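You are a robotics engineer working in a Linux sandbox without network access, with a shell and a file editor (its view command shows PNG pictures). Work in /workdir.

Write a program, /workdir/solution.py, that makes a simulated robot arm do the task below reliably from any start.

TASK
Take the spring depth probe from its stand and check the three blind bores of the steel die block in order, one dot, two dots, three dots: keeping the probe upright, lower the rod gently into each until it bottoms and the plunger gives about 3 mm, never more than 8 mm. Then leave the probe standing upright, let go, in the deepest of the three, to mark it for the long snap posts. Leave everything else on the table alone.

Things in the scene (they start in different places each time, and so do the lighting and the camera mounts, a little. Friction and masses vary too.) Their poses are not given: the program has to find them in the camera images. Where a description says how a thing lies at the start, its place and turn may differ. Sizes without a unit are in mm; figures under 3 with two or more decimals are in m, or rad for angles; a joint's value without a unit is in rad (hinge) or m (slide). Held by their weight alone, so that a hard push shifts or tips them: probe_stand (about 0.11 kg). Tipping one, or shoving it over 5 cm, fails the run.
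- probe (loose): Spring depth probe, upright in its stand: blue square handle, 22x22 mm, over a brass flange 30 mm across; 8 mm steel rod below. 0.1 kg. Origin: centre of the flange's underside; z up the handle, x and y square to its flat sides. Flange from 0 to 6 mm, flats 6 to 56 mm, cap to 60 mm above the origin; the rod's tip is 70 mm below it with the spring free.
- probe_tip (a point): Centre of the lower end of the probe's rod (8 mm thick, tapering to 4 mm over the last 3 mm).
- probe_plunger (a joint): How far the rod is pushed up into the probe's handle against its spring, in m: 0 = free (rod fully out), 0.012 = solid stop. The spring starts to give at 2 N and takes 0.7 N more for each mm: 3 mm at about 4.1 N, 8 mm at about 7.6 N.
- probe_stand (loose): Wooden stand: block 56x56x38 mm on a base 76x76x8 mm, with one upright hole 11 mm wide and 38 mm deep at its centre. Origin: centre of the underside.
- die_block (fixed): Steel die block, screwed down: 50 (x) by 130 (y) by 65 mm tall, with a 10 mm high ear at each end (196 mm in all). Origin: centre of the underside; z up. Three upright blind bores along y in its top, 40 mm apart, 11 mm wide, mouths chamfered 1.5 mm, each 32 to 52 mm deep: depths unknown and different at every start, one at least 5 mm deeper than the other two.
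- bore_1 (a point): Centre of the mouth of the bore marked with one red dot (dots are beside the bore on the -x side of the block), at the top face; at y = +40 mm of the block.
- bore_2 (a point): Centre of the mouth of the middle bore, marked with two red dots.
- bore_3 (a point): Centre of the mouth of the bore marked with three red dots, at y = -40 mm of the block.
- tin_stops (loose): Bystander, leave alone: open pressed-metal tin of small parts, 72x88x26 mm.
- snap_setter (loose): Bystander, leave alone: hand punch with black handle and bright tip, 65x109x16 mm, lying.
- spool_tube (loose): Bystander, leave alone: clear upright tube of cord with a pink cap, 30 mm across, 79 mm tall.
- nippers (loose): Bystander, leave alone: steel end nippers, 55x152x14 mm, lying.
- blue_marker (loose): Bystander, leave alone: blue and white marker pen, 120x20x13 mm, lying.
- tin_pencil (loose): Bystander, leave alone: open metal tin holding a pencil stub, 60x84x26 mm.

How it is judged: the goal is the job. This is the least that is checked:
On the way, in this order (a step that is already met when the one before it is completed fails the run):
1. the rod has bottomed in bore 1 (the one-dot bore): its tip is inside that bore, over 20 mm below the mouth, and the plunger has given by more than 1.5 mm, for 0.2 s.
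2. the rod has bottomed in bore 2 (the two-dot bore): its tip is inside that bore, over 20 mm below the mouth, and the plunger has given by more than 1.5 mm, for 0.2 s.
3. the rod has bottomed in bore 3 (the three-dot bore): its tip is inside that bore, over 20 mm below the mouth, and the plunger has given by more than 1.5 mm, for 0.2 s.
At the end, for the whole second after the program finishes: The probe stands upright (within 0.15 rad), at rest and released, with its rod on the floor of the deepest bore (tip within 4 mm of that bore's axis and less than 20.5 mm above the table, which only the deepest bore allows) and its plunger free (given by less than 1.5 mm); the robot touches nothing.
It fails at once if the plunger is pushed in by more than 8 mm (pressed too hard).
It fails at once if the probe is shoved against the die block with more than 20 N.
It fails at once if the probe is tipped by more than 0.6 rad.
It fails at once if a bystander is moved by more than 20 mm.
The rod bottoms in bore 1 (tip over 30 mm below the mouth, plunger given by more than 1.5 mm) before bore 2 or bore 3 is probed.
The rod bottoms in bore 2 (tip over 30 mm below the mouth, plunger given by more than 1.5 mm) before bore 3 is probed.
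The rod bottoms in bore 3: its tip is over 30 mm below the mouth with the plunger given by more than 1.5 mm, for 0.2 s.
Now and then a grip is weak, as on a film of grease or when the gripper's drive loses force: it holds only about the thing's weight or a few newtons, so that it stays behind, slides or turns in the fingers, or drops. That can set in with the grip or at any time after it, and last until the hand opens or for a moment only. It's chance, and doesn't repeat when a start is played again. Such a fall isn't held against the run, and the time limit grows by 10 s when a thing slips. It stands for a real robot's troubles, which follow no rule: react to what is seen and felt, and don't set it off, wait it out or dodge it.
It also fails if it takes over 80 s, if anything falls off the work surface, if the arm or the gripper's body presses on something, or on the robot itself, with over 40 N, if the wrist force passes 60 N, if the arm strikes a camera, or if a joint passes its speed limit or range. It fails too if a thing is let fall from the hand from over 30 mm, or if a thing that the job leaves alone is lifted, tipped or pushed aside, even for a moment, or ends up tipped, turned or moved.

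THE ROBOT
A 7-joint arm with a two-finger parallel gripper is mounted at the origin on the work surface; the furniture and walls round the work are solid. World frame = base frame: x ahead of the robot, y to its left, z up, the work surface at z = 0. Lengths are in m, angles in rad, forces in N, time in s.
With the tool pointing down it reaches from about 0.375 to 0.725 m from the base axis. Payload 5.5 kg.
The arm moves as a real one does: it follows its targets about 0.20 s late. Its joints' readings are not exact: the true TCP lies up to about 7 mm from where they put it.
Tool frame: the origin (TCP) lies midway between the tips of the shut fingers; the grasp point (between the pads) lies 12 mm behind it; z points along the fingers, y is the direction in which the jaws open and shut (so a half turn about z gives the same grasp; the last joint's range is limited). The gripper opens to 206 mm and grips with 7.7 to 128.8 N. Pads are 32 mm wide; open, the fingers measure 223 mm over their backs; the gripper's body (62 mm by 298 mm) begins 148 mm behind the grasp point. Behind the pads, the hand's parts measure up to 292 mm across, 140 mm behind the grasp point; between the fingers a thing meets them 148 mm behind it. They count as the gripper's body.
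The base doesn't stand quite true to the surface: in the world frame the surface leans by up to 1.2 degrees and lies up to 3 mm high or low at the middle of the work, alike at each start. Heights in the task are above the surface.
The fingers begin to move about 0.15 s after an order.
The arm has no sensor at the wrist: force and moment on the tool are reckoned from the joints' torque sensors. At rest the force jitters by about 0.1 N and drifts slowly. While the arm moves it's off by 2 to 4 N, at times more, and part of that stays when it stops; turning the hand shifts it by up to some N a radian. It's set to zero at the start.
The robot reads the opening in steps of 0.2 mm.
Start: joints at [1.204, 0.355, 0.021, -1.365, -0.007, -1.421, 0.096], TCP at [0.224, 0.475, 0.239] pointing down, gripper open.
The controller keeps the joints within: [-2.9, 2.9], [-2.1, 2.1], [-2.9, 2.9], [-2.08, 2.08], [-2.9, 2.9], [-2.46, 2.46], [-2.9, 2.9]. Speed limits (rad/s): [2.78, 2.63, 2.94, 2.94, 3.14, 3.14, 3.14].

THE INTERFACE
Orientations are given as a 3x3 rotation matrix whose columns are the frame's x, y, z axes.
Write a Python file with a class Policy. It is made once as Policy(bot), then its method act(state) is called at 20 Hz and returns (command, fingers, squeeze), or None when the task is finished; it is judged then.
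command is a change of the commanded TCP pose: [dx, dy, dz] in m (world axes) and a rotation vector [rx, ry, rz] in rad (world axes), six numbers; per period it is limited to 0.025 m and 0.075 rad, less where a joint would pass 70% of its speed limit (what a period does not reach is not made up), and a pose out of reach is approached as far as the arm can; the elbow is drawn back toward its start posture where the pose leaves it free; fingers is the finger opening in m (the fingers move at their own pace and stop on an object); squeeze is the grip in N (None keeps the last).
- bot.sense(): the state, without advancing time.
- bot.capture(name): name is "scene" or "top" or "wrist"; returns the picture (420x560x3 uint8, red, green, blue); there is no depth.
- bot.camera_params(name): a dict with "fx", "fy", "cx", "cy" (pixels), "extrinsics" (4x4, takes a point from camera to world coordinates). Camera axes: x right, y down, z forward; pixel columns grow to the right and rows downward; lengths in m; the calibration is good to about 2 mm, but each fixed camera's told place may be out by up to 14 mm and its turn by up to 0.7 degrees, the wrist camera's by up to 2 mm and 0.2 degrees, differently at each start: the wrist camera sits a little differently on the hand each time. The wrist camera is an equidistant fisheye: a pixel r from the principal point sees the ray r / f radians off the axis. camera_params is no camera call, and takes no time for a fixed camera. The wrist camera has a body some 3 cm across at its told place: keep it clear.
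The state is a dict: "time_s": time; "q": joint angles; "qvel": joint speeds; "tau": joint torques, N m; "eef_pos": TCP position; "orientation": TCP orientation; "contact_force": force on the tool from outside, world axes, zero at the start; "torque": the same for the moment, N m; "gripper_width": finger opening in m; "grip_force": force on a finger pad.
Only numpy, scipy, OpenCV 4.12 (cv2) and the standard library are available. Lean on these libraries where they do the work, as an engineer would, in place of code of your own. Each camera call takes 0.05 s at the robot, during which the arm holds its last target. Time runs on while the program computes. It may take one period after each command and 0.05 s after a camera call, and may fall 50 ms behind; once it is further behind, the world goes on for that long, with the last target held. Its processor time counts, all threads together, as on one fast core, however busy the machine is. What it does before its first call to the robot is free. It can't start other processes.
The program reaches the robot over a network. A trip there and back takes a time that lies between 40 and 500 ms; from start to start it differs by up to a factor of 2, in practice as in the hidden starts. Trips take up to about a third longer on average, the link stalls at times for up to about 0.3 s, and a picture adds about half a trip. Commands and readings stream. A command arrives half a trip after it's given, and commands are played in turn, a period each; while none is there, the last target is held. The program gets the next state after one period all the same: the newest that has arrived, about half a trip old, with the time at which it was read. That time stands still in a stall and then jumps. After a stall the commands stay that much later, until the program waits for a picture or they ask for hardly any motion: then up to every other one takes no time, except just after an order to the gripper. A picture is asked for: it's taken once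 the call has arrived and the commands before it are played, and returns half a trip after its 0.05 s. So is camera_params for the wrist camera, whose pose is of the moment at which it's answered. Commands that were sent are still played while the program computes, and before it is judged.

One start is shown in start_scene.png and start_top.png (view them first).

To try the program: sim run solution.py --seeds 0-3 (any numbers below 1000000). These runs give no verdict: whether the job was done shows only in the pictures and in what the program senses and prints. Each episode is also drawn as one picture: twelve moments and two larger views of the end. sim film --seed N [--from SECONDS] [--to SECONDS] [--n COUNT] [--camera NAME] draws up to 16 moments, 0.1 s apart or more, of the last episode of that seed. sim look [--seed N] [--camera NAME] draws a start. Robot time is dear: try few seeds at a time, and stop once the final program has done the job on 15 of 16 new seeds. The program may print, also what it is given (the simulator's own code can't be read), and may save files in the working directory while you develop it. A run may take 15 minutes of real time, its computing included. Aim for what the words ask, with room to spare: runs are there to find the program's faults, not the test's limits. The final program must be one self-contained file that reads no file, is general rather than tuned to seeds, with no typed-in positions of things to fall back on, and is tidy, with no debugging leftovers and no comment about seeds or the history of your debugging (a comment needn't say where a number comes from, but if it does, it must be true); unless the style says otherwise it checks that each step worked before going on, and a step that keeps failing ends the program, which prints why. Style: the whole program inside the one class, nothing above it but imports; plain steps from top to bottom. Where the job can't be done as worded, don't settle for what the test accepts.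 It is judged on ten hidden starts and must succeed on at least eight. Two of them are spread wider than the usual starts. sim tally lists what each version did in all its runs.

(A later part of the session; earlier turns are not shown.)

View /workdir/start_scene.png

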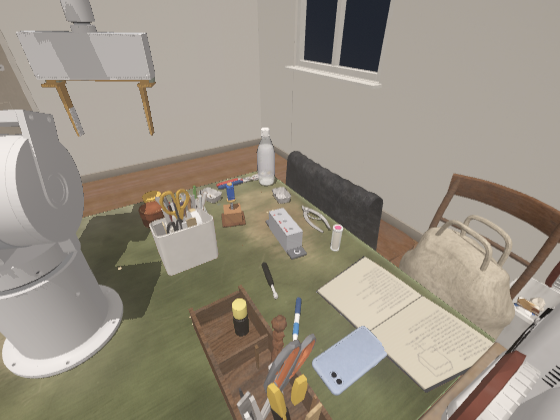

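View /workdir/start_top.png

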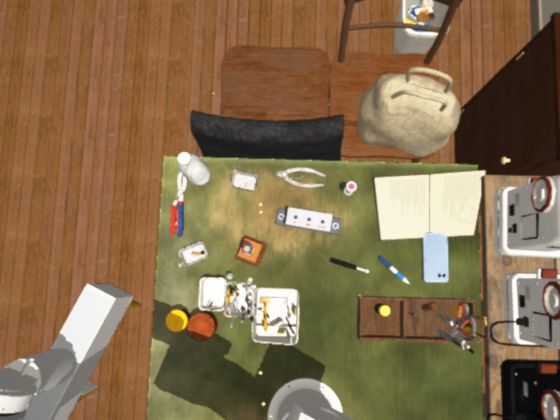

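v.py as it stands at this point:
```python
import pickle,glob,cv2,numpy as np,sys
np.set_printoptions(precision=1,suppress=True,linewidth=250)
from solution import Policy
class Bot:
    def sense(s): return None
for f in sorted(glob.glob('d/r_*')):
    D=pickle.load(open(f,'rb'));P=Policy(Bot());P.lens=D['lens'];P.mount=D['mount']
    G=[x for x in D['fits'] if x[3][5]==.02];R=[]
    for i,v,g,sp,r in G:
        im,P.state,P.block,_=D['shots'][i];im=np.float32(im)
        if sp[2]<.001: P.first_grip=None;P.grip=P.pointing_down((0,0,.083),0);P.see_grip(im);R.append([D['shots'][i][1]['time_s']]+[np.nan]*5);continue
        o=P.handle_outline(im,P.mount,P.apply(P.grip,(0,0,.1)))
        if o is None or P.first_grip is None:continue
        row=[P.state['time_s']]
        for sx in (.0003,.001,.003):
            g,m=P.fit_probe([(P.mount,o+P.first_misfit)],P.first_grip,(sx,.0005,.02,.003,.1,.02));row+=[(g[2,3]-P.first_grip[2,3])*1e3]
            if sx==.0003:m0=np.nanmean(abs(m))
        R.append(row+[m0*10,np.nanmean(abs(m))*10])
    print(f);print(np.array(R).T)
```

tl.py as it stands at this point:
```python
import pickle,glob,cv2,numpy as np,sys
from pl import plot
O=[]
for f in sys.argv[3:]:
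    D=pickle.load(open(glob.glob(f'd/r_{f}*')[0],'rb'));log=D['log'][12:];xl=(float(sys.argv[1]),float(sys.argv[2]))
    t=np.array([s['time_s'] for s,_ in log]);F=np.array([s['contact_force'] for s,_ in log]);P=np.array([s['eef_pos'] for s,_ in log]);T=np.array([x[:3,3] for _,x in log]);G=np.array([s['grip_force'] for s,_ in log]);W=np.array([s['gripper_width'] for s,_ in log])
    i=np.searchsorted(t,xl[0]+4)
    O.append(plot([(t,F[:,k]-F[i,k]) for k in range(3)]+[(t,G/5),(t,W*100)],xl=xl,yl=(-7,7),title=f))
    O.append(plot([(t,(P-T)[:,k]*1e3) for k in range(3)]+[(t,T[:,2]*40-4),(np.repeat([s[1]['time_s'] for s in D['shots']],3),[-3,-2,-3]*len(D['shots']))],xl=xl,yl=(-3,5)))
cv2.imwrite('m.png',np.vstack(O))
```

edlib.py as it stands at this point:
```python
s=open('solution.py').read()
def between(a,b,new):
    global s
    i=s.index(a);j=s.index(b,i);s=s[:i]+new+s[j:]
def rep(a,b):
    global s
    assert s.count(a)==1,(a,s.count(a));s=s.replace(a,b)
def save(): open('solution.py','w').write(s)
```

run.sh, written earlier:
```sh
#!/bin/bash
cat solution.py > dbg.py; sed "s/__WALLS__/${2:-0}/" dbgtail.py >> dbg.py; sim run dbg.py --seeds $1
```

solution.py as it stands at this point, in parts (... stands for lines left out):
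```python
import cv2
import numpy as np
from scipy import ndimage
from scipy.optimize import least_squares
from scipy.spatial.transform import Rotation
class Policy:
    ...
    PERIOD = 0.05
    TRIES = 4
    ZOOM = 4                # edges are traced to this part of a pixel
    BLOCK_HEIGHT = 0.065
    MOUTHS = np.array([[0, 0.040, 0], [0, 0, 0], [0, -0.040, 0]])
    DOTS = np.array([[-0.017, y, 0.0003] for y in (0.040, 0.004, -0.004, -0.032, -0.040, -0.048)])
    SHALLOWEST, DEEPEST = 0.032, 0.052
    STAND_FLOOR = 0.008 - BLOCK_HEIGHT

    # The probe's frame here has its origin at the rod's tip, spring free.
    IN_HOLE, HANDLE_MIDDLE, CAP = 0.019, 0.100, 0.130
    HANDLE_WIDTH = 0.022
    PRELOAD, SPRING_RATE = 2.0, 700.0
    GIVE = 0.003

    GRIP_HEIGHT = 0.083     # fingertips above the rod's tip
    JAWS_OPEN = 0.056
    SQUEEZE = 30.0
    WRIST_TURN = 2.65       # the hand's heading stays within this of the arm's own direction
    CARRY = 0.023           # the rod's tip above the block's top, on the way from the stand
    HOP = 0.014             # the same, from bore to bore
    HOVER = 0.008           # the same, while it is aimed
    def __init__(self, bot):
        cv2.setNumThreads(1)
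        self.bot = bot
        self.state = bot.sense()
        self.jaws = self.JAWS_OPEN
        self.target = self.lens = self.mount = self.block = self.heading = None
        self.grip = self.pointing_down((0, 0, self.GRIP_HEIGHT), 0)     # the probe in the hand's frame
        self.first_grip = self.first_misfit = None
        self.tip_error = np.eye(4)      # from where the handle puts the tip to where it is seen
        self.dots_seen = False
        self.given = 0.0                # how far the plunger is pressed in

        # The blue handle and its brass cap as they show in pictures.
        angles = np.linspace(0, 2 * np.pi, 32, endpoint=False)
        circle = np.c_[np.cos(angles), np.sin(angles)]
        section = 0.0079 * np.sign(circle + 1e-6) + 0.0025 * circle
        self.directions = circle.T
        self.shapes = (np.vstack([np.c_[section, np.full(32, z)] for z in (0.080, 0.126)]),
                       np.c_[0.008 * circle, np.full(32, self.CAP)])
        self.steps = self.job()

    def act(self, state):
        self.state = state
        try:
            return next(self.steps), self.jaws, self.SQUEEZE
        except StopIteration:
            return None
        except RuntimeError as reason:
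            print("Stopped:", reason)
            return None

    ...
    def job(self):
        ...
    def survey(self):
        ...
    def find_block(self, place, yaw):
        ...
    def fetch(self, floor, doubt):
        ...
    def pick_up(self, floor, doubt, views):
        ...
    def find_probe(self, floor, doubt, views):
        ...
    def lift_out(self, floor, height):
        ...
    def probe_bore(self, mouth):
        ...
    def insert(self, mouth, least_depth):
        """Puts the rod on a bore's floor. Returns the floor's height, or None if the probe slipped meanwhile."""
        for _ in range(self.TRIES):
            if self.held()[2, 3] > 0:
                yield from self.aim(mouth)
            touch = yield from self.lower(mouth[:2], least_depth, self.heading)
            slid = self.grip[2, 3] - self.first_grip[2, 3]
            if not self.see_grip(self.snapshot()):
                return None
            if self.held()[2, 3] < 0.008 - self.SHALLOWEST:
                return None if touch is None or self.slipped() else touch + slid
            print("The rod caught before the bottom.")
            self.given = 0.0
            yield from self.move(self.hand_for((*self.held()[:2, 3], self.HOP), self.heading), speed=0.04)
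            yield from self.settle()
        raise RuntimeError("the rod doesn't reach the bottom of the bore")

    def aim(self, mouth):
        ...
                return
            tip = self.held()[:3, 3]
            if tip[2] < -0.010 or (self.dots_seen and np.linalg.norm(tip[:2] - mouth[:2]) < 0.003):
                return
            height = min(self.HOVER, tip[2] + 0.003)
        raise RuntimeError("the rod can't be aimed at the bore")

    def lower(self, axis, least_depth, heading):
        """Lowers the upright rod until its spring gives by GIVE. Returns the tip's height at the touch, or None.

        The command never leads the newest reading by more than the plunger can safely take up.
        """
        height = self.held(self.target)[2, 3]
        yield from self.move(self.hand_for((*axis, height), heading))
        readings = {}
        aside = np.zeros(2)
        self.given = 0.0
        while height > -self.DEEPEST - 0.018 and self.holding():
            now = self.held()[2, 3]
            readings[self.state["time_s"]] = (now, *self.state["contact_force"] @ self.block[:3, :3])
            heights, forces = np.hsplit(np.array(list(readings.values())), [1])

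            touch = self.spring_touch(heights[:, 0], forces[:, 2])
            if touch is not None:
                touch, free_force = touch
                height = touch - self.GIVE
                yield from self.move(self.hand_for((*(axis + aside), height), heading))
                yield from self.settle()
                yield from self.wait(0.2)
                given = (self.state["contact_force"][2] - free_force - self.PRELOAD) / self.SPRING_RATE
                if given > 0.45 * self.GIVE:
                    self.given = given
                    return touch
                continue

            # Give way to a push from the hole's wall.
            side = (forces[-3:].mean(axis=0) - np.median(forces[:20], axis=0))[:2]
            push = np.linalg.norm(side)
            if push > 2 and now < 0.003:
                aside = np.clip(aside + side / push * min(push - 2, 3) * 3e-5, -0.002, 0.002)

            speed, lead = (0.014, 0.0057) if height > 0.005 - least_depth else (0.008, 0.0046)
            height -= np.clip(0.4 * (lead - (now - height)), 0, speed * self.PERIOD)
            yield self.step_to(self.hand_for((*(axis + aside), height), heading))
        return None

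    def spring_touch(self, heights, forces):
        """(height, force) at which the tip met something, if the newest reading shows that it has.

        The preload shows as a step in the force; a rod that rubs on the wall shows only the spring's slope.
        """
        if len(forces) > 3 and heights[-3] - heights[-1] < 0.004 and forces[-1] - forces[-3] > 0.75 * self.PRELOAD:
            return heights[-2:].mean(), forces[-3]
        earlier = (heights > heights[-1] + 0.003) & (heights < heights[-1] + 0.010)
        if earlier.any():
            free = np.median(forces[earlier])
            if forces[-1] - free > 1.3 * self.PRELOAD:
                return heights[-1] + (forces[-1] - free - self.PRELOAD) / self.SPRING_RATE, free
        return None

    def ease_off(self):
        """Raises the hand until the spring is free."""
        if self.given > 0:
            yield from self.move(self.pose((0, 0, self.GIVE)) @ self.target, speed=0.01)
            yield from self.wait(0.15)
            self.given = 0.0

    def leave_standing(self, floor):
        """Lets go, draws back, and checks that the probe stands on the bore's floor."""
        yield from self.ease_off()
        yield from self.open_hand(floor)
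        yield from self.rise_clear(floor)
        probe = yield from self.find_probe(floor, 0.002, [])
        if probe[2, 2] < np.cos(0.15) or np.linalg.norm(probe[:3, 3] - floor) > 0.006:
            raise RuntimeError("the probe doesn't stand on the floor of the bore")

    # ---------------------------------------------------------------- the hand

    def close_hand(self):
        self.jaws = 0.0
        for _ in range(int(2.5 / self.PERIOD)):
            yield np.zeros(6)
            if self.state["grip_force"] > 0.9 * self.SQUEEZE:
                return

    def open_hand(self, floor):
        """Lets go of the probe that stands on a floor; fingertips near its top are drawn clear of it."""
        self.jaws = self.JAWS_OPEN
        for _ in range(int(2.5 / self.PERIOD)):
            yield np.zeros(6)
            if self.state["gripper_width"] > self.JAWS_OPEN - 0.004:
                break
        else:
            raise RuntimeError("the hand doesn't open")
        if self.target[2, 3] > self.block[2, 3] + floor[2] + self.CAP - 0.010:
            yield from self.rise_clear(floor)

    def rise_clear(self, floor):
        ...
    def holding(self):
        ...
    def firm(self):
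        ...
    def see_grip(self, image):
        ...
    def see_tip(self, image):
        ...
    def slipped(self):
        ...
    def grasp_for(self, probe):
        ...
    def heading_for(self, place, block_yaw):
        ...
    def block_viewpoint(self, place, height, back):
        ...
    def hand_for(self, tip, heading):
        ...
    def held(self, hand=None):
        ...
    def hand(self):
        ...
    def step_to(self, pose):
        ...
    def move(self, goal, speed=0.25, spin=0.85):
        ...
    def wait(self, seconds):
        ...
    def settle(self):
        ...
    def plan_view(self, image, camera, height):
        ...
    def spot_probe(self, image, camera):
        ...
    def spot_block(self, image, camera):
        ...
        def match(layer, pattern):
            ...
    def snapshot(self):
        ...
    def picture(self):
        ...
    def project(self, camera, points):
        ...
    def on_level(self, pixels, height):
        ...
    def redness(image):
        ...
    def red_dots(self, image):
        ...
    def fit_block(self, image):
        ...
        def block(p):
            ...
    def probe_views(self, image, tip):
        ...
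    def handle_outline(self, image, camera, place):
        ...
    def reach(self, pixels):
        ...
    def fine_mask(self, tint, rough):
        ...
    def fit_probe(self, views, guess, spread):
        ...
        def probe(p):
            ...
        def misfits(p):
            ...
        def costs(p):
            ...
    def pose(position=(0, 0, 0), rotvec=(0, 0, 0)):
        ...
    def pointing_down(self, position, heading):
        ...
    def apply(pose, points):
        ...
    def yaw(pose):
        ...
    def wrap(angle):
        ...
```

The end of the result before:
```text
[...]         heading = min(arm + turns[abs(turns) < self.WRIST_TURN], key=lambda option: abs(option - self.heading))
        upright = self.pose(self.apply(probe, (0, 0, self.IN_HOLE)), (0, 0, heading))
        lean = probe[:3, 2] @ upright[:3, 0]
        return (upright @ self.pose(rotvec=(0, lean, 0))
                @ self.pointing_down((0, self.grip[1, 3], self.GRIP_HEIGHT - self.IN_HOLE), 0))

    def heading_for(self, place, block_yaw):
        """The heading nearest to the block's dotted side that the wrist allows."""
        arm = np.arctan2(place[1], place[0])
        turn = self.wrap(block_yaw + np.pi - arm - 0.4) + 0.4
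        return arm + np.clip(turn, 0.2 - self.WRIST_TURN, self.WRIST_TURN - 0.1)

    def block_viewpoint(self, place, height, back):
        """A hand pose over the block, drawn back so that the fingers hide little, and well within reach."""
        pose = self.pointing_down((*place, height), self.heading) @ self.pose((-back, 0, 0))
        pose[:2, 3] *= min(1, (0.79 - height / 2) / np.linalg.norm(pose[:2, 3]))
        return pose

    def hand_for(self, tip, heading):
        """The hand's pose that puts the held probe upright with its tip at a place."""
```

```bash
cd /workdir; cat > v.py <<'E'
import pickle,glob,numpy as np
np.set_printoptions(precision=2,suppress=True,linewidth=200)
for f in sorted(glob.glob('d/r_*')):
    D=pickle.load(open(f,'rb'));X=[];Y=[];mx=[]
    for a,b in D['marks']:
        L=[l[0] for l in D['log'][a+12:b-22]];L=list({s['time_s']:s for s in L}.values())
        if len(L)<30:continue
        F=np.array([s['contact_force'] for s in L]);T=np.array([s['torque'] for s in L]);rho=T+np.cross([0,0,.083],F)
        X.append(rho[2:]-rho[:-2]);Y.append(F[2:,2]-F[:-2,2])
    if not X:continue
    X=np.vstack(X);Y=np.concatenate(Y);c=np.linalg.lstsq(X,Y,rcond=None)[0]
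    print(f,'r %.2f'%np.linalg.norm(L[0]['eef_pos'][:2]),'sd %.2f -> %.2f'%(Y.std(),(Y-X@c).std()),c,np.sort(Y)[-3:])
D=pickle.load(open(glob.glob('d/r_564_264*')[0],'rb'))
for i,v,g,sp,r in D['fits']:
    if sp[5]==.02:print(round(D['shots'][i][1]['time_s'],1),r[0][:3,3]*1e3,r[0][0,2].round(3),round(D['shots'][i][1]['grip_force']))
E
python3 v.py; python3 tl.py 18 52 564_264 516_291
```

View /workdir/m.png

```text
d/r_405_357_1035.pk r 0.56 sd 0.40 -> 0.34 [-1.63 -1.11  1.1 ] [0.96 1.01 1.1 ]
d/r_471_255_1095.pk r 0.56 sd 0.45 -> 0.44 [0.54 0.22 0.55] [1.61 2.08 2.16]
d/r_495_162_1047.pk r 0.59 sd 0.45 -> 0.29 [10.48  9.27  0.55] [1.14 1.27 1.29]
d/r_498_207_1056.pk r 0.50 sd 0.43 -> 0.38 [ 2.84 -1.7  -0.37] [1.03 1.22 1.32]
d/r_516_291_990.pk r 0.44 sd 0.43 -> 0.34 [5.12 2.05 1.65] [1.03 1.2  1.67]
d/r_525_282_959.pk r 0.52 sd 0.46 -> 0.39 [ 1.27 -4.02  0.04] [1.04 1.05 1.09]
d/r_558_230_1092.pk r 0.53 sd 0.46 -> 0.45 [-0.87  1.25  1.22] [1.  1.2 1.3]
d/r_564_264_1002.pk r 0.44 sd 0.40 -> 0.37 [-1.    0.99 -1.38] [1.18 1.37 1.51]
d/r_579_207_917.pk r 0.64 sd 0.39 -> 0.19 [ 1.91 -5.03 -0.49] [0.96 1.01 1.09]
d/r_579_273_1054.pk r 0.60 sd 0.37 -> 0.34 [-1.33  1.62  1.61] [0.79 0.89 0.89]
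d/r_588_153_1057.pk r 0.49 sd 0.44 -> 0.37 [-1.15  3.15  2.39] [1.14 1.15 2.03]
d/r_597_159_1026.pk r 0.49 sd 0.48 -> 0.33 [-2.63 -1.18 -1.25] [0.97 1.11 1.17]
d/r_630_207_911.pk r 0.50 sd 0.44 -> 0.41 [-2.1  -0.62  5.58] [0.98 0.99 1.09]
d/r_651_186_1096.pk r 0.67 sd 0.40 -> 0.39 [ 0.25 -0.95 -0.74] [1.1  1.25 1.3 ]
13.0 [ 0.16  0.93 83.  ] -0.005 30
15.1 [ 0.94  0.93 83.41] -0.014 30
18.7 [ 1.55  1.08 82.63] -0.017 30
25.1 [ 1.05  1.09 81.04] -0.012 30
27.1 [ 0.3   1.05 81.21] -0.006 30
29.2 [ 0.25  1.05 81.28] -0.006 30
36.4 [ 0.24  1.14 80.51] -0.006 30
45.3 [-0.07  0.79 83.  ] 0.001 30
49.3 [ 0.37  0.83 82.92] -0.002 30
51.5 [ 0.23  0.81 83.07] -0.002 30
53.5 [ 0.36  0.84 82.62] -0.002 30
58.3 [ 0.37  0.84 82.95] -0.002 30
60.2 [ 0.01  0.8  82.72] 0.001 30
61.9 [ 0.04  0.79 83.16] -0.0 30
67.6 [ 0.11  0.78 83.18] -0.001 30
```

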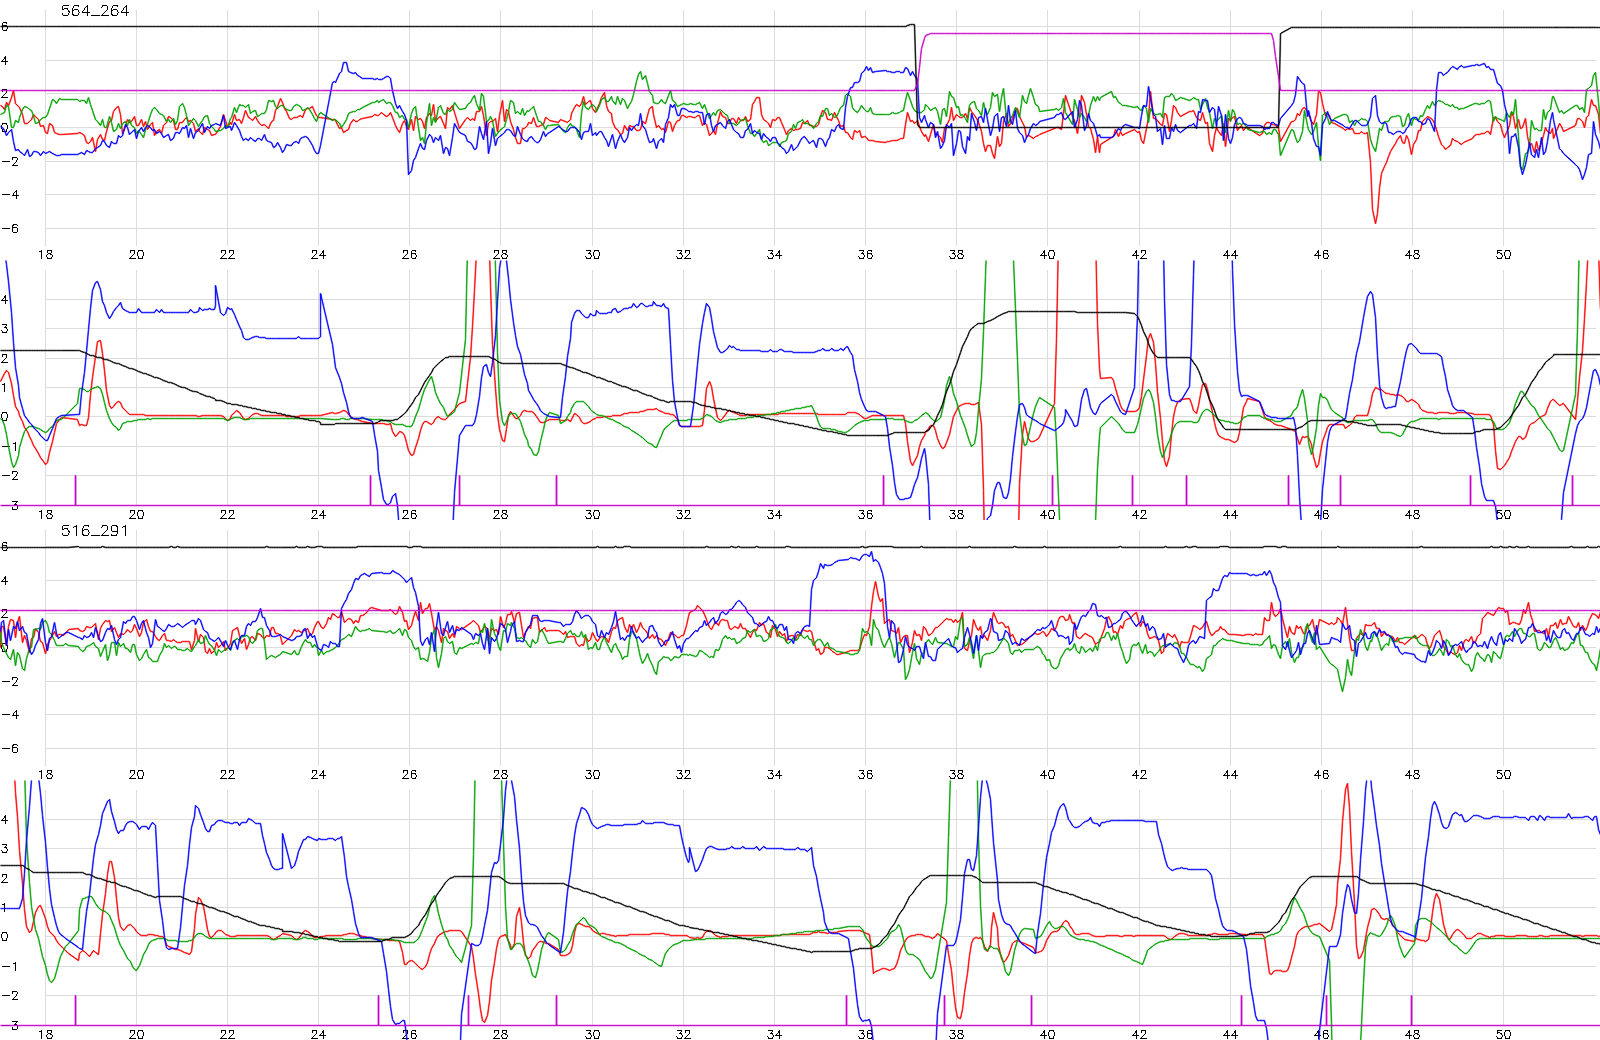

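```bash
cd /workdir; cat > ed.py <<'E'
from edlib import *
between("    def lower(","    def ease_off",'''    def lower(self, axis, least_depth, heading):
        """Lowers the upright rod until its spring gives by GIVE. Returns the tip's height at the touch, or None.

        The command never leads the newest reading by more than the plunger can safely take up.
        """
        height = self.held(self.target)[2, 3]
        yield from self.move(self.hand_for((*axis, height), heading))
        self.readings = {self.state["time_s"]: self.state}
        self.given = 0.0
        aside = np.zeros(2)
        while height > -self.DEEPEST - 0.018 and self.holding():
            heights, forces = self.record()
            touch = self.spring_touch(heights, forces[:, 2])
            if touch is not None:
                touch = yield from self.press(axis + aside, *touch, heading)
                if touch is not None:
                    return touch
                height = self.held(self.target)[2, 3]
                heights, forces = self.record()

            # Give way to a push from the hole's wall.
            side = (forces[-3:].mean(axis=0) - np.median(forces[:20], axis=0))[:2]
            push = np.linalg.norm(side)
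            if push > 2 and heights[-1] < 0.003:
                aside = np.clip(aside + side / push * min(push - 2, 3) * 3e-5, -0.002, 0.002)

            speed, lead = (0.014, 0.0057) if height > 0.005 - least_depth else (0.008, 0.0046)
            height -= np.clip(0.4 * (lead - (heights[-1] - height)), 0, speed * self.PERIOD)
            yield self.step_to(self.hand_for((*(axis + aside), height), heading))
        return None

    def record(self):
        """The tip's heights and the forces on the hand since the lowering began."""
        states = self.readings.values()
        heights = np.array([state["eef_pos"][2] for state in states])
        forces = np.array([state["contact_force"] for state in states])
        return heights - heights[-1] + self.held()[2, 3], forces @ self.block[:3, :3]

    def spring_touch(self, heights, forces):
        """(height, force) at which the tip met something, if the newest reading shows that it has.

        The preload shows as a step in the force; a rod that rubs on the wall shows only the spring's slope.
        """
        if len(forces) > 3 and forces[-1] - forces[-3] > 0.75 * self.PRELOAD:
            return heights[-2:].mean(), forces[-3]
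        earlier = (heights > heights[-1] + 0.003) & (heights < heights[-1] + 0.010)
        if earlier.any():
            free = np.median(forces[earlier])
            if forces[-1] - free > 1.3 * self.PRELOAD:
                return heights[-1] + (forces[-1] - free - self.PRELOAD) / self.SPRING_RATE, free
        return None

    def press(self, axis, touch, free_force, heading):
        """Holds the hand GIVE below a touch. Returns the touch's height if the spring pushes back, else None."""
        first = len(self.readings) - 3
        for _ in range(2):
            yield from self.move(self.hand_for((*axis, touch - self.GIVE), heading))
            yield from self.settle()
            yield from self.wait(0.2)

            # If noise set off the press, the true step comes later and is larger.
            heights, forces = (column[max(first, 0):] for column in self.record())
            beyond_slope = forces[:, 2] + self.SPRING_RATE * heights
            steps = beyond_slope[2:] - beyond_slope[:-2]
            k = steps.argmax()
            if steps[k] < self.PRELOAD / 2 or heights[k + 1] > touch - 0.0008:
                break
            touch, free_force = heights[k + 1], forces[k, 2]
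        given = (self.state["contact_force"][2] - free_force - self.PRELOAD) / self.SPRING_RATE
        if given < 0.4 * self.GIVE:
            return None
        self.given = given
        return touch

''')
rep("        self.state = state\n        try:","        self.state = self.readings[state[\"time_s\"]] = state\n        try:")
rep("        self.jaws = self.JAWS_OPEN\n        self.target","        self.readings = {}              # recent states by their time\n        self.jaws = self.JAWS_OPEN\n        self.target")
rep("GIVE = 0.003\n","GIVE = 0.0033\n")
between("            slid = self.grip[2, 3] - self.first_grip[2, 3]",'            print("The rod caught','''            before = self.grip[2, 3]
            if not self.see_grip(self.snapshot()):
                return None
            if self.held()[2, 3] < 0.008 - self.SHALLOWEST:
                if touch is None or self.slipped() or abs(self.grip[2, 3] - before) > 0.0012:
                    return None
                return touch + before - self.first_grip[2, 3]
''')
rep("        self.given = 0.0                # how far the plunger is pressed in","        self.pressing = False")
rep("        self.given = 0.0\n        aside","        self.pressing = False\n        aside")
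rep('''        if given < 0.4 * self.GIVE:
            return None
        self.given = given
        return touch
''','''        self.pressing = given > 0.4 * self.GIVE
        return touch if self.pressing else None
''')
rep("        if self.given > 0:","        if self.pressing:")
rep("            yield from self.wait(0.15)\n            self.given = 0.0","            yield from self.wait(0.15)\n            self.pressing = False")
rep("            self.given = 0.0\n","            self.pressing = False\n")
rep("0.008 - self.SHALLOWEST","0.007 - self.SHALLOWEST")
save()
E
python3 ed.py; grep -n "given" solution.py; ./run.sh 203-205 | grep -v "grip True"
```

```text
327:        given = (self.state["contact_force"][2] - free_force - self.PRELOAD) / self.SPRING_RATE
328:        self.pressing = given > 0.4 * self.GIVE
571:        """Pixels of points that are given in the same frame as the camera's pose."""
seed 203: ran (59.36 s, 0.23 s of it while the program computed)
  peaks (forces smoothed over 0.04 s; joint_speed as a share of its limit): {'wrist_N': 3.52, 'joint_speed': 0.56}
  printed:
      0.6 name 564_264_1002
      5.6 block (array([442.47,  33.95,  56.09]), -13) head 153
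      7.8 free 2 [ 87.75 247.84 -55.46] [-5.59 -4.02] mis 0.22
      9.7 free 3 [ 87.31 247.14 -54.61] [-5.35 -3.71] mis 0.33
     15.0 tip_error [0.02 1.38]
     24.1   touch -41.0 jump 2.9
     24.6   lower give 3.1 max 3.1 rise 5.4 side 1.9 yield [-0.  0.]
    Bore 1 is 41.3 mm deep.
     34.4   touch -49.9 jump 2.8
     35.0   lower give 3.1 max 3.1 rise 5.0 side 3.3 yield [-0.04  0.13]
    Bore 2 is 50.3 mm deep.
     44.2   touch -35.7 jump 2.5
     44.9   lower give 3.1 max 3.1 rise 3.5 side 3.3 yield [-0. -0.]
    Bore 3 is 36.6 mm deep.
     53.7   touch -49.8 jump 1.9
     54.4   lower give 3.1 max 3.1 rise 3.5 side 1.7 yield [0. 0.]
     57.0 free 1 [ -0.59   0.36 -49.84] [ 1.23 -5.2 ] mis 0.12
     58.0 free 1 [ -0.63   0.57 -49.95] [ 1.33 -5.34] mis 0.14
    The probe stands in bore 2.
seed 204: ran (62.33 s, 0.28 s of it while the program computed)
  peaks (forces smoothed over 0.04 s; joint_speed as a share of its limit): {'wrist_N': 4.69, 'joint_speed': 0.54}
  printed:
      0.6 name 567_177_1063
      5.8 block (array([510.26,   4.44,  57.58]), -13) head 146
      8.0 free 2 [ 14.5  200.69 -54.64] [ 4.19 -2.98] mis 0.27
     10.2 free 3 [ 14.51 199.64 -54.6 ] [ 4.14 -2.2 ] mis 0.26
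     15.0 tip_error [0.28 0.55]
     25.3   touch -49.7 jump 2.0
     26.0   lower give 3.2 max 3.2 rise 5.2 side 2.4 yield [0.04 0.16]
    Bore 1 is 49.1 mm deep.
     35.1   touch -41.0 jump 2.5
     35.7   lower give 3.1 max 3.1 rise 5.5 side 2.0 yield [0. 0.]
    Bore 2 is 40.5 mm deep.
     40.9   touch 3.6 jump 1.7
     46.6   touch -36.9 jump 2.1
     47.2   lower give 3.1 max 3.1 rise 4.5 side 2.0 yield [0. 0.]
    Bore 3 is 36.3 mm deep.
     56.4   touch -49.5 jump 1.7
     57.0   lower give 3.1 max 3.1 rise 4.6 side 1.9 yield [0. 0.]
     59.9 free 1 [  0.5   39.12 -49.3 ] [0.24 4.96] mis 0.14
     60.9 free 1 [ -0.    39.4  -49.25] [0.6  4.72] mis 0.15
    The probe stands in bore 1.
seed 205: ran (62.93 s, 0.17 s of it while the program computed)
  peaks (forces smoothed over 0.04 s; joint_speed as a share of its limit): {'wrist_N': 5.66, 'joint_speed': 0.47}
  printed:
      0.6 name 519_255_979
      5.6 block (array([623.11, -29.2 ,  59.3 ]), -15) head 143
      9.5 free 1 [-173.55  257.86  -56.07] [2.64 2.09] mis 0.25
     11.5 free 2 [-173.76  258.26  -55.73] [2.67 1.72] mis 0.27
     15.6 tip_error [ 0.37 -0.96]
     26.9   touch -49.5 jump 2.0
     27.5   lower give 3.1 max 3.1 rise 4.4 side 2.0 yield [ 0. -0.]
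    Bore 1 is 49.9 mm deep.
     36.6   touch -41.2 jump 2.7
     37.1   lower give 3.1 max 3.1 rise 4.9 side 2.6 yield [-0.  0.]
    Bore 2 is 41.4 mm deep.
     45.4   touch -37.0 jump 2.3
     46.1   lower give 3.1 max 3.1 rise 5.1 side 2.1 yield [ 0. -0.]
    Bore 3 is 37.4 mm deep.
     56.6   touch -49.2 jump 2.5
     57.2   lower give 3.1 max 3.1 rise 5.3 side 2.0 yield [-0.01 -0.  ]
     60.5 free 1 [  0.68  39.24 -49.15] [0.45 4.68] mis 0.15
     61.5 free 1 [  0.54  39.47 -49.23] [0.57 4.51] mis 0.13
    The probe stands in bore 1.
seed 203 drawn, picture: /workdir/pics/film_30_203.png
seed 204 drawn, picture: /workdir/pics/film_30_204.png
seed 205 drawn, picture: /workdir/pics/film_30_205.png
3 run
```

```bash
cd /workdir; cat > ed.py <<'E'
from edlib import *
between("    def press(","        given = (self",'''    def press(self, axis, touch, free_force, heading):
        """Holds the hand GIVE below a touch. Returns the touch's height if the spring pushes back, else None."""
        first = max(len(self.readings) - 3, 0)
        yield from self.move(self.hand_for((*axis, touch - self.GIVE), heading))
        yield from self.settle()

        # If noise set off the press, the true step came later and was larger.
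        heights, forces = (column[first:] for column in self.record())
        beyond_slope = forces[:, 2] + self.SPRING_RATE * heights
        steps = beyond_slope[2:] - beyond_slope[:-2]
        at = heights[steps.argmax() + 1]
        if steps.max() > 0.75 * self.PRELOAD and at < touch - 0.0008:
            touch = at
            yield from self.move(self.hand_for((*axis, touch - self.GIVE), heading))
            yield from self.settle()

        yield from self.wait(0.2)
''')
save()
E
python3 ed.py; python3 -m pyflakes solution.py 2>/dev/null; awk 'length>120{print FNR}' solution.py; sim run solution.py --seeds 1000-1003
```

```text
seed 1000: ran (51.66 s, 0.21 s of it while the program computed)
  peaks (forces smoothed over 0.04 s; joint_speed as a share of its limit): {'wrist_N': 4.25, 'joint_speed': 0.54}
  printed:
    Bore 1 is 38.4 mm deep.
    Bore 2 is 43.1 mm deep.
    Bore 3 is 53.3 mm deep.
    The probe stands in bore 3.
seed 1001: ran (51.87 s, 0.14 s of it while the program computed)
  peaks (forces smoothed over 0.04 s; joint_speed as a share of its limit): {'wrist_N': 4.49, 'joint_speed': 0.38}
  printed:
    Bore 1 is 35.5 mm deep.
    Bore 2 is 42.7 mm deep.
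    Bore 3 is 50.5 mm deep.
    The probe stands in bore 3.
seed 1002: ran (64.68 s, 0.09 s of it while the program computed)
  peaks (forces smoothed over 0.04 s; joint_speed as a share of its limit): {'wrist_N': 4.98, 'joint_speed': 0.54}
  printed:
    The grip isn't sound.
    The grip isn't sound.
    Bore 1 is 48.5 mm deep.
    Bore 2 is 40.7 mm deep.
    Bore 3 is 35.3 mm deep.
    The probe stands in bore 1.
seed 1003: ran (50.09 s, 0.15 s of it while the program computed)
  peaks (forces smoothed over 0.04 s; joint_speed as a share of its limit): {'wrist_N': 3.7, 'joint_speed': 0.56}
  printed:
    Bore 1 is 40.9 mm deep.
    Bore 2 is 35.3 mm deep.
    Bore 3 is 50.5 mm deep.
    The probe stands in bore 3.
seed 1000 drawn, picture: /workdir/pics/film_34_1000.png
seed 1001 drawn, picture: /workdir/pics/film_34_1001.png
seed 1002 drawn, picture: /workdir/pics/film_34_1002.png
seed 1003 drawn, picture: /workdir/pics/film_34_1003.png
4 run
```

```bash
cd /workdir; ./run.sh 1002 | head -24; sim film --seed 1002 --from 9 --to 19 --n 12 --camera wrist
```

View /workdir/pics/film_34_1002.png

```text
seed 1002: ran (60.83 s, 0.17 s of it while the program computed)
  peaks (forces smoothed over 0.04 s; joint_speed as a share of its limit): {'wrist_N': 5.0, 'joint_speed': 0.54}
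  printed:
      0.7 name 492_195_943
      5.2 block (array([626.64, 155.48,  63.01]), -6) head 159
      7.9 free 1 [-147.53   41.97  -57.02] [ 2.39 -0.29] mis 0.14
     10.5 free 2 [-147.99   41.46  -58.85] [ 3.37 -0.03] mis 0.23
     12.6 grip True [ 0.24  0.93 83.01] [-0.49  0.02] mis 0.29 tip [-147.62   43.14  -59.22] F 30 w 21.9 False
     14.9 grip True [ 0.45  0.88 82.87] [-0.64  0.07] mis 0.09 tip [-147.41   42.85   22.81] F 30 w 21.9 False
     14.9 tip_error [-0.17  0.51]
     17.9 grip True [ 0.41  0.92 82.46] [-0.5   0.05] mis 0.12 tip [ 0.81 41.27 17.57] F 30 w 21.9 True
     24.6   touch -49.1 jump 1.8
     25.2   lower give 3.1 max 3.1 rise 3.6 side 1.8 yield [-0.  0.]
     25.4 grip True [ 0.38  0.88 82.77] [-0.59  0.05] mis 0.12 tip [  0.1   39.91 -52.54] F 30 w 21.9 True
    Bore 1 is 49.6 mm deep.
     27.8 grip True [ 0.45  0.95 82.3 ] [-0.52  0.06] mis 0.13 tip [ 0.11 40.25 13.85] F 30 w 21.9 True
     30.0 grip True [ 0.28  0.93 82.55] [-0.43  0.03] mis 0.12 tip [ 0.14 -1.05  8.31] F 30 w 21.9 True
     34.9   touch -41.4 jump 2.6
     35.5   lower give 3.1 max 3.1 rise 4.9 side 2.7 yield [ 0.03 -0.  ]
     35.8 grip True [ 0.46  0.9  82.94] [-0.69  0.06] mis 0.11 tip [ -0.06  -0.   -44.91] F 30 w 21.9 True
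    Bore 2 is 41.9 mm deep.
     37.8 grip True [ 0.38  0.91 82.71] [-0.55  0.05] mis 0.10 tip [ 0.59  0.37 13.64] F 30 w 21.9 True
     39.9 grip True [ 0.27  0.94 82.03] [-0.32  0.06] mis 0.13 tip [  0.18 -40.76   9.03] F 30 w 21.9 True
     44.1   touch -35.7 jump 2.5
picture: /workdir/pics/part_0_1002.png
```

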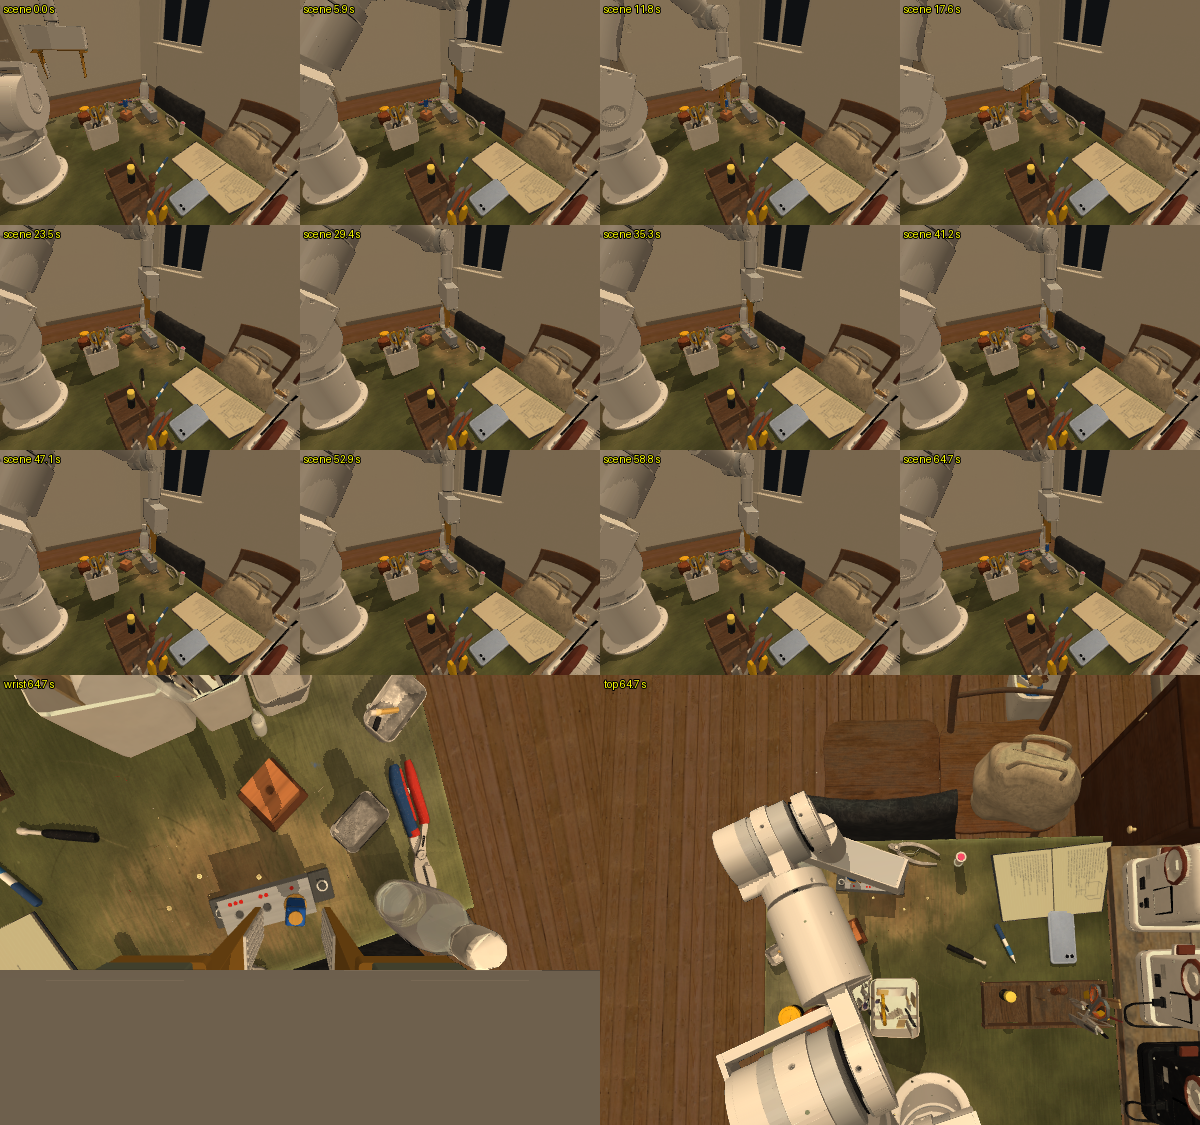

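```bash
cd /workdir; sim run solution.py --seeds 1004-1009 | grep -v drawn
```

```text
seed 1004: ran (47.48 s, 0.1 s of it while the program computed)
  peaks (forces smoothed over 0.04 s; joint_speed as a share of its limit): {'wrist_N': 5.0, 'joint_speed': 0.55}
  printed:
    Bore 1 is 34.9 mm deep.
    Bore 2 is 39.9 mm deep.
    Bore 3 is 49.9 mm deep.
    The probe stands in bore 3.
seed 1005: ran (62.12 s, 0.15 s of it while the program computed)
  peaks (forces smoothed over 0.04 s; joint_speed as a share of its limit): {'wrist_N': 6.59, 'joint_speed': 0.52}
  printed:
    Bore 1 is 53.4 mm deep.
    Bore 2 is 45.2 mm deep.
    Bore 3 is 39.3 mm deep.
    The probe stands in bore 1.
seed 1006: ran (74.04 s, 0.15 s of it while the program computed)
  peaks (forces smoothed over 0.04 s; joint_speed as a share of its limit): {'wrist_N': 7.37, 'joint_speed': 0.54}
  printed:
    Bore 1 is 52.3 mm deep.
    Bore 2 is 39.5 mm deep.
    The probe slipped on the way down.
    Bore 3 is 41.9 mm deep.
    The probe stands in bore 1.
seed 1007: ran (61.19 s, 0.15 s of it while the program computed)
  peaks (forces smoothed over 0.04 s; joint_speed as a share of its limit): {'wrist_N': 5.39, 'joint_speed': 0.57}
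  printed:
    Bore 1 is 44.9 mm deep.
    Bore 2 is 52.9 mm deep.
    Bore 3 is 39.0 mm deep.
    The probe stands in bore 2.
seed 1008: ran (46.73 s, 0.16 s of it while the program computed)
  peaks (forces smoothed over 0.04 s; joint_speed as a share of its limit): {'wrist_N': 3.46, 'joint_speed': 0.55}
  printed:
    Bore 1 is 42.0 mm deep.
    Bore 2 is 36.2 mm deep.
    Bore 3 is 50.4 mm deep.
    The probe stands in bore 3.
seed 1009: ran (59.38 s, 0.09 s of it while the program computed)
  peaks (forces smoothed over 0.04 s; joint_speed as a share of its limit): {'wrist_N': 4.61, 'joint_speed': 0.48}
  printed:
    Bore 1 is 51.1 mm deep.
    Bore 2 is 37.5 mm deep.
    Bore 3 is 45.1 mm deep.
    The probe stands in bore 1.
6 run
```

```bash
cd /workdir; sim run solution.py --seeds 1010-1015 | grep -v drawn; python3 -c "
import cv2,glob,numpy as np,os
T=[]
for s in range(1000,1016):
    f=[x for x in sorted(glob.glob(f'pics/film_*_{s}.png'),key=os.path.getmtime)][0]
    a=cv2.imread(f)[675:975,100:500].copy();cv2.putText(a,str(s),(330,20),0,.7,(255,255,255),2);T.append(a)
cv2.imwrite('m.png',np.vstack([np.hstack(T[i:i+4]) for i in range(0,16,4)]))"; sim tally
```

View /workdir/m.png

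```text
seed 1010: ran (55.08 s, 0.19 s of it while the program computed)
  peaks (forces smoothed over 0.04 s; joint_speed as a share of its limit): {'wrist_N': 3.87, 'joint_speed': 0.56}
  printed:
    Bore 1 is 49.1 mm deep.
    Bore 2 is 36.3 mm deep.
    Bore 3 is 41.4 mm deep.
    The probe stands in bore 1.
seed 1011: ran (45.93 s, 0.1 s of it while the program computed)
  peaks (forces smoothed over 0.04 s; joint_speed as a share of its limit): {'wrist_N': 4.15, 'joint_speed': 0.55}
  printed:
    Bore 1 is 39.8 mm deep.
    Bore 2 is 35.8 mm deep.
    Bore 3 is 51.0 mm deep.
    The probe stands in bore 3.
seed 1012: ran (58.85 s, 0.1 s of it while the program computed)
  peaks (forces smoothed over 0.04 s; joint_speed as a share of its limit): {'wrist_N': 4.58, 'joint_speed': 0.57}
  printed:
    Bore 1 is 47.3 mm deep.
    Bore 2 is 39.8 mm deep.
    Bore 3 is 34.8 mm deep.
    The probe stands in bore 1.
seed 1013: ran (47.88 s, 0.15 s of it while the program computed)
  peaks (forces smoothed over 0.04 s; joint_speed as a share of its limit): {'wrist_N': 8.84, 'joint_speed': 0.5}
  printed:
    Bore 1 is 37.0 mm deep.
    Bore 2 is 44.4 mm deep.
    Bore 3 is 53.2 mm deep.
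    The probe stands in bore 3.
seed 1014: ran (56.35 s, 0.09 s of it while the program computed)
  peaks (forces smoothed over 0.04 s; joint_speed as a share of its limit): {'wrist_N': 4.22, 'joint_speed': 0.56}
  printed:
    Bore 1 is 47.6 mm deep.
    Bore 2 is 35.0 mm deep.
    Bore 3 is 41.0 mm deep.
    The probe stands in bore 1.
seed 1015: ran (45.91 s, 0.09 s of it while the program computed)
  peaks (forces smoothed over 0.04 s; joint_speed as a share of its limit): {'wrist_N': 5.1, 'joint_speed': 0.53}
  printed:
    Bore 1 is 40.4 mm deep.
    Bore 2 is 36.2 mm deep.
    Bore 3 is 49.8 mm deep.
    The probe stands in bore 3.
6 run
versions 1-4: 8 runs
version 5, dbg.py: 3 runs, on seeds 0-2; peak wrist force 11 N, highest fall 0 mm, largest shift of a thing to be left alone 2 mm
version 6, dbg.py: 4 runs, on seeds 2-5; peak wrist force 7 N, highest fall 0 mm, largest shift of a thing to be left alone 2 mm
version 7, dbg.py: 3 runs, on seeds 101,114,117; peak wrist force 10 N, highest fall 0 mm, largest shift of a thing to be left alone 2 mm
version 8, dbg.py: 1 runs, on seeds 5; peak wrist force 8 N, highest fall 23 mm, largest shift of a thing to be left alone 1 mm
version 9, dbg.py: 1 runs, on seeds 3; peak wrist force 13 N, highest fall 9 mm, largest shift of a thing to be left alone 1 mm
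version 10, dbg.py: 1 runs, on seeds 3; peak wrist force 9 N, highest fall 11 mm, largest shift of a thing to be left alone 1 mm
version 11, dbg.py: 1 runs, on seeds 4; peak wrist force 8 N, highest fall 1 mm, largest shift of a thing to be left alone 2 mm
version 12, dbg.py: 1 runs, on seeds 127; peak wrist force 4 N, highest fall 0 mm, largest shift of a thing to be left alone 2 mm
version 13, dbg.py: 4 runs, on seeds 200-203; peak wrist force 8 N, highest fall 1 mm, largest shift of a thing to be left alone 2 mm
version 14, dbg.py: 3 runs, on seeds 203-205; peak wrist force 6 N, highest fall 1 mm, largest shift of a thing to be left alone 1 mm
version 15, solution.py as it stands: 16 runs, on seeds 1000-1015; peak wrist force 9 N, highest fall 1 mm, largest shift of a thing to be left alone 3 mm
version 16, dbg.py: 1 runs, on seeds 1002; peak wrist force 5 N, highest fall 1 mm, largest shift of a thing to be left alone 0 mm
```

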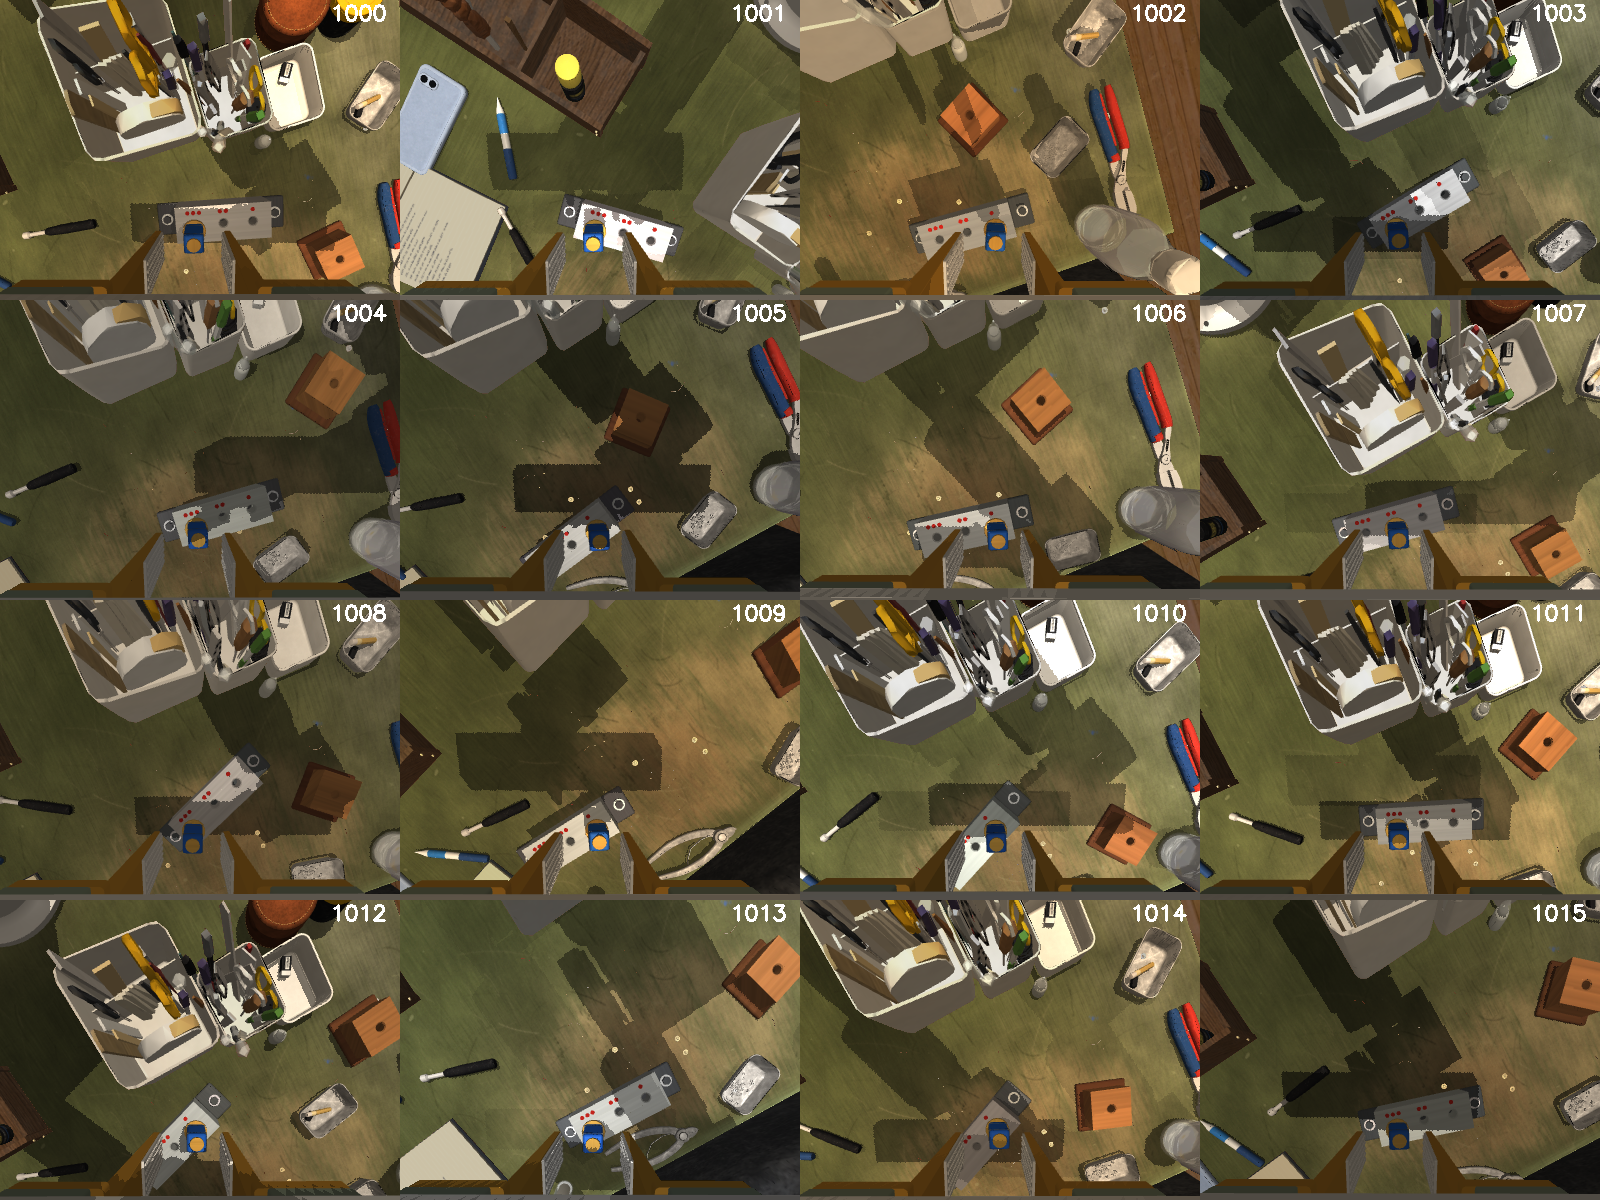

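```bash
cd /workdir; rm -rf d __pycache__ base.py cal.py dbg.py dbgtail.py e0.py e1.py e2.py e2tail.py ed.py edlib.py m.png m2.png nub.py pl.py run.sh tl.py v.py v2.py; ls; grep -nE "seed|open\(|pickle" solution.py; head -8 solution.py; sim tally | grep "as it stands"
```

```text
pics
solution.py
start_scene.png
start_top.png
import cv2
import numpy as np
from scipy import ndimage
from scipy.optimize import least_squares
from scipy.spatial.transform import Rotation


class Policy:
version 15, solution.py as it stands: 16 runs, on seeds 1000-1015; peak wrist force 9 N, highest fall 1 mm, largest shift of a thing to be left alone 3 mm
```

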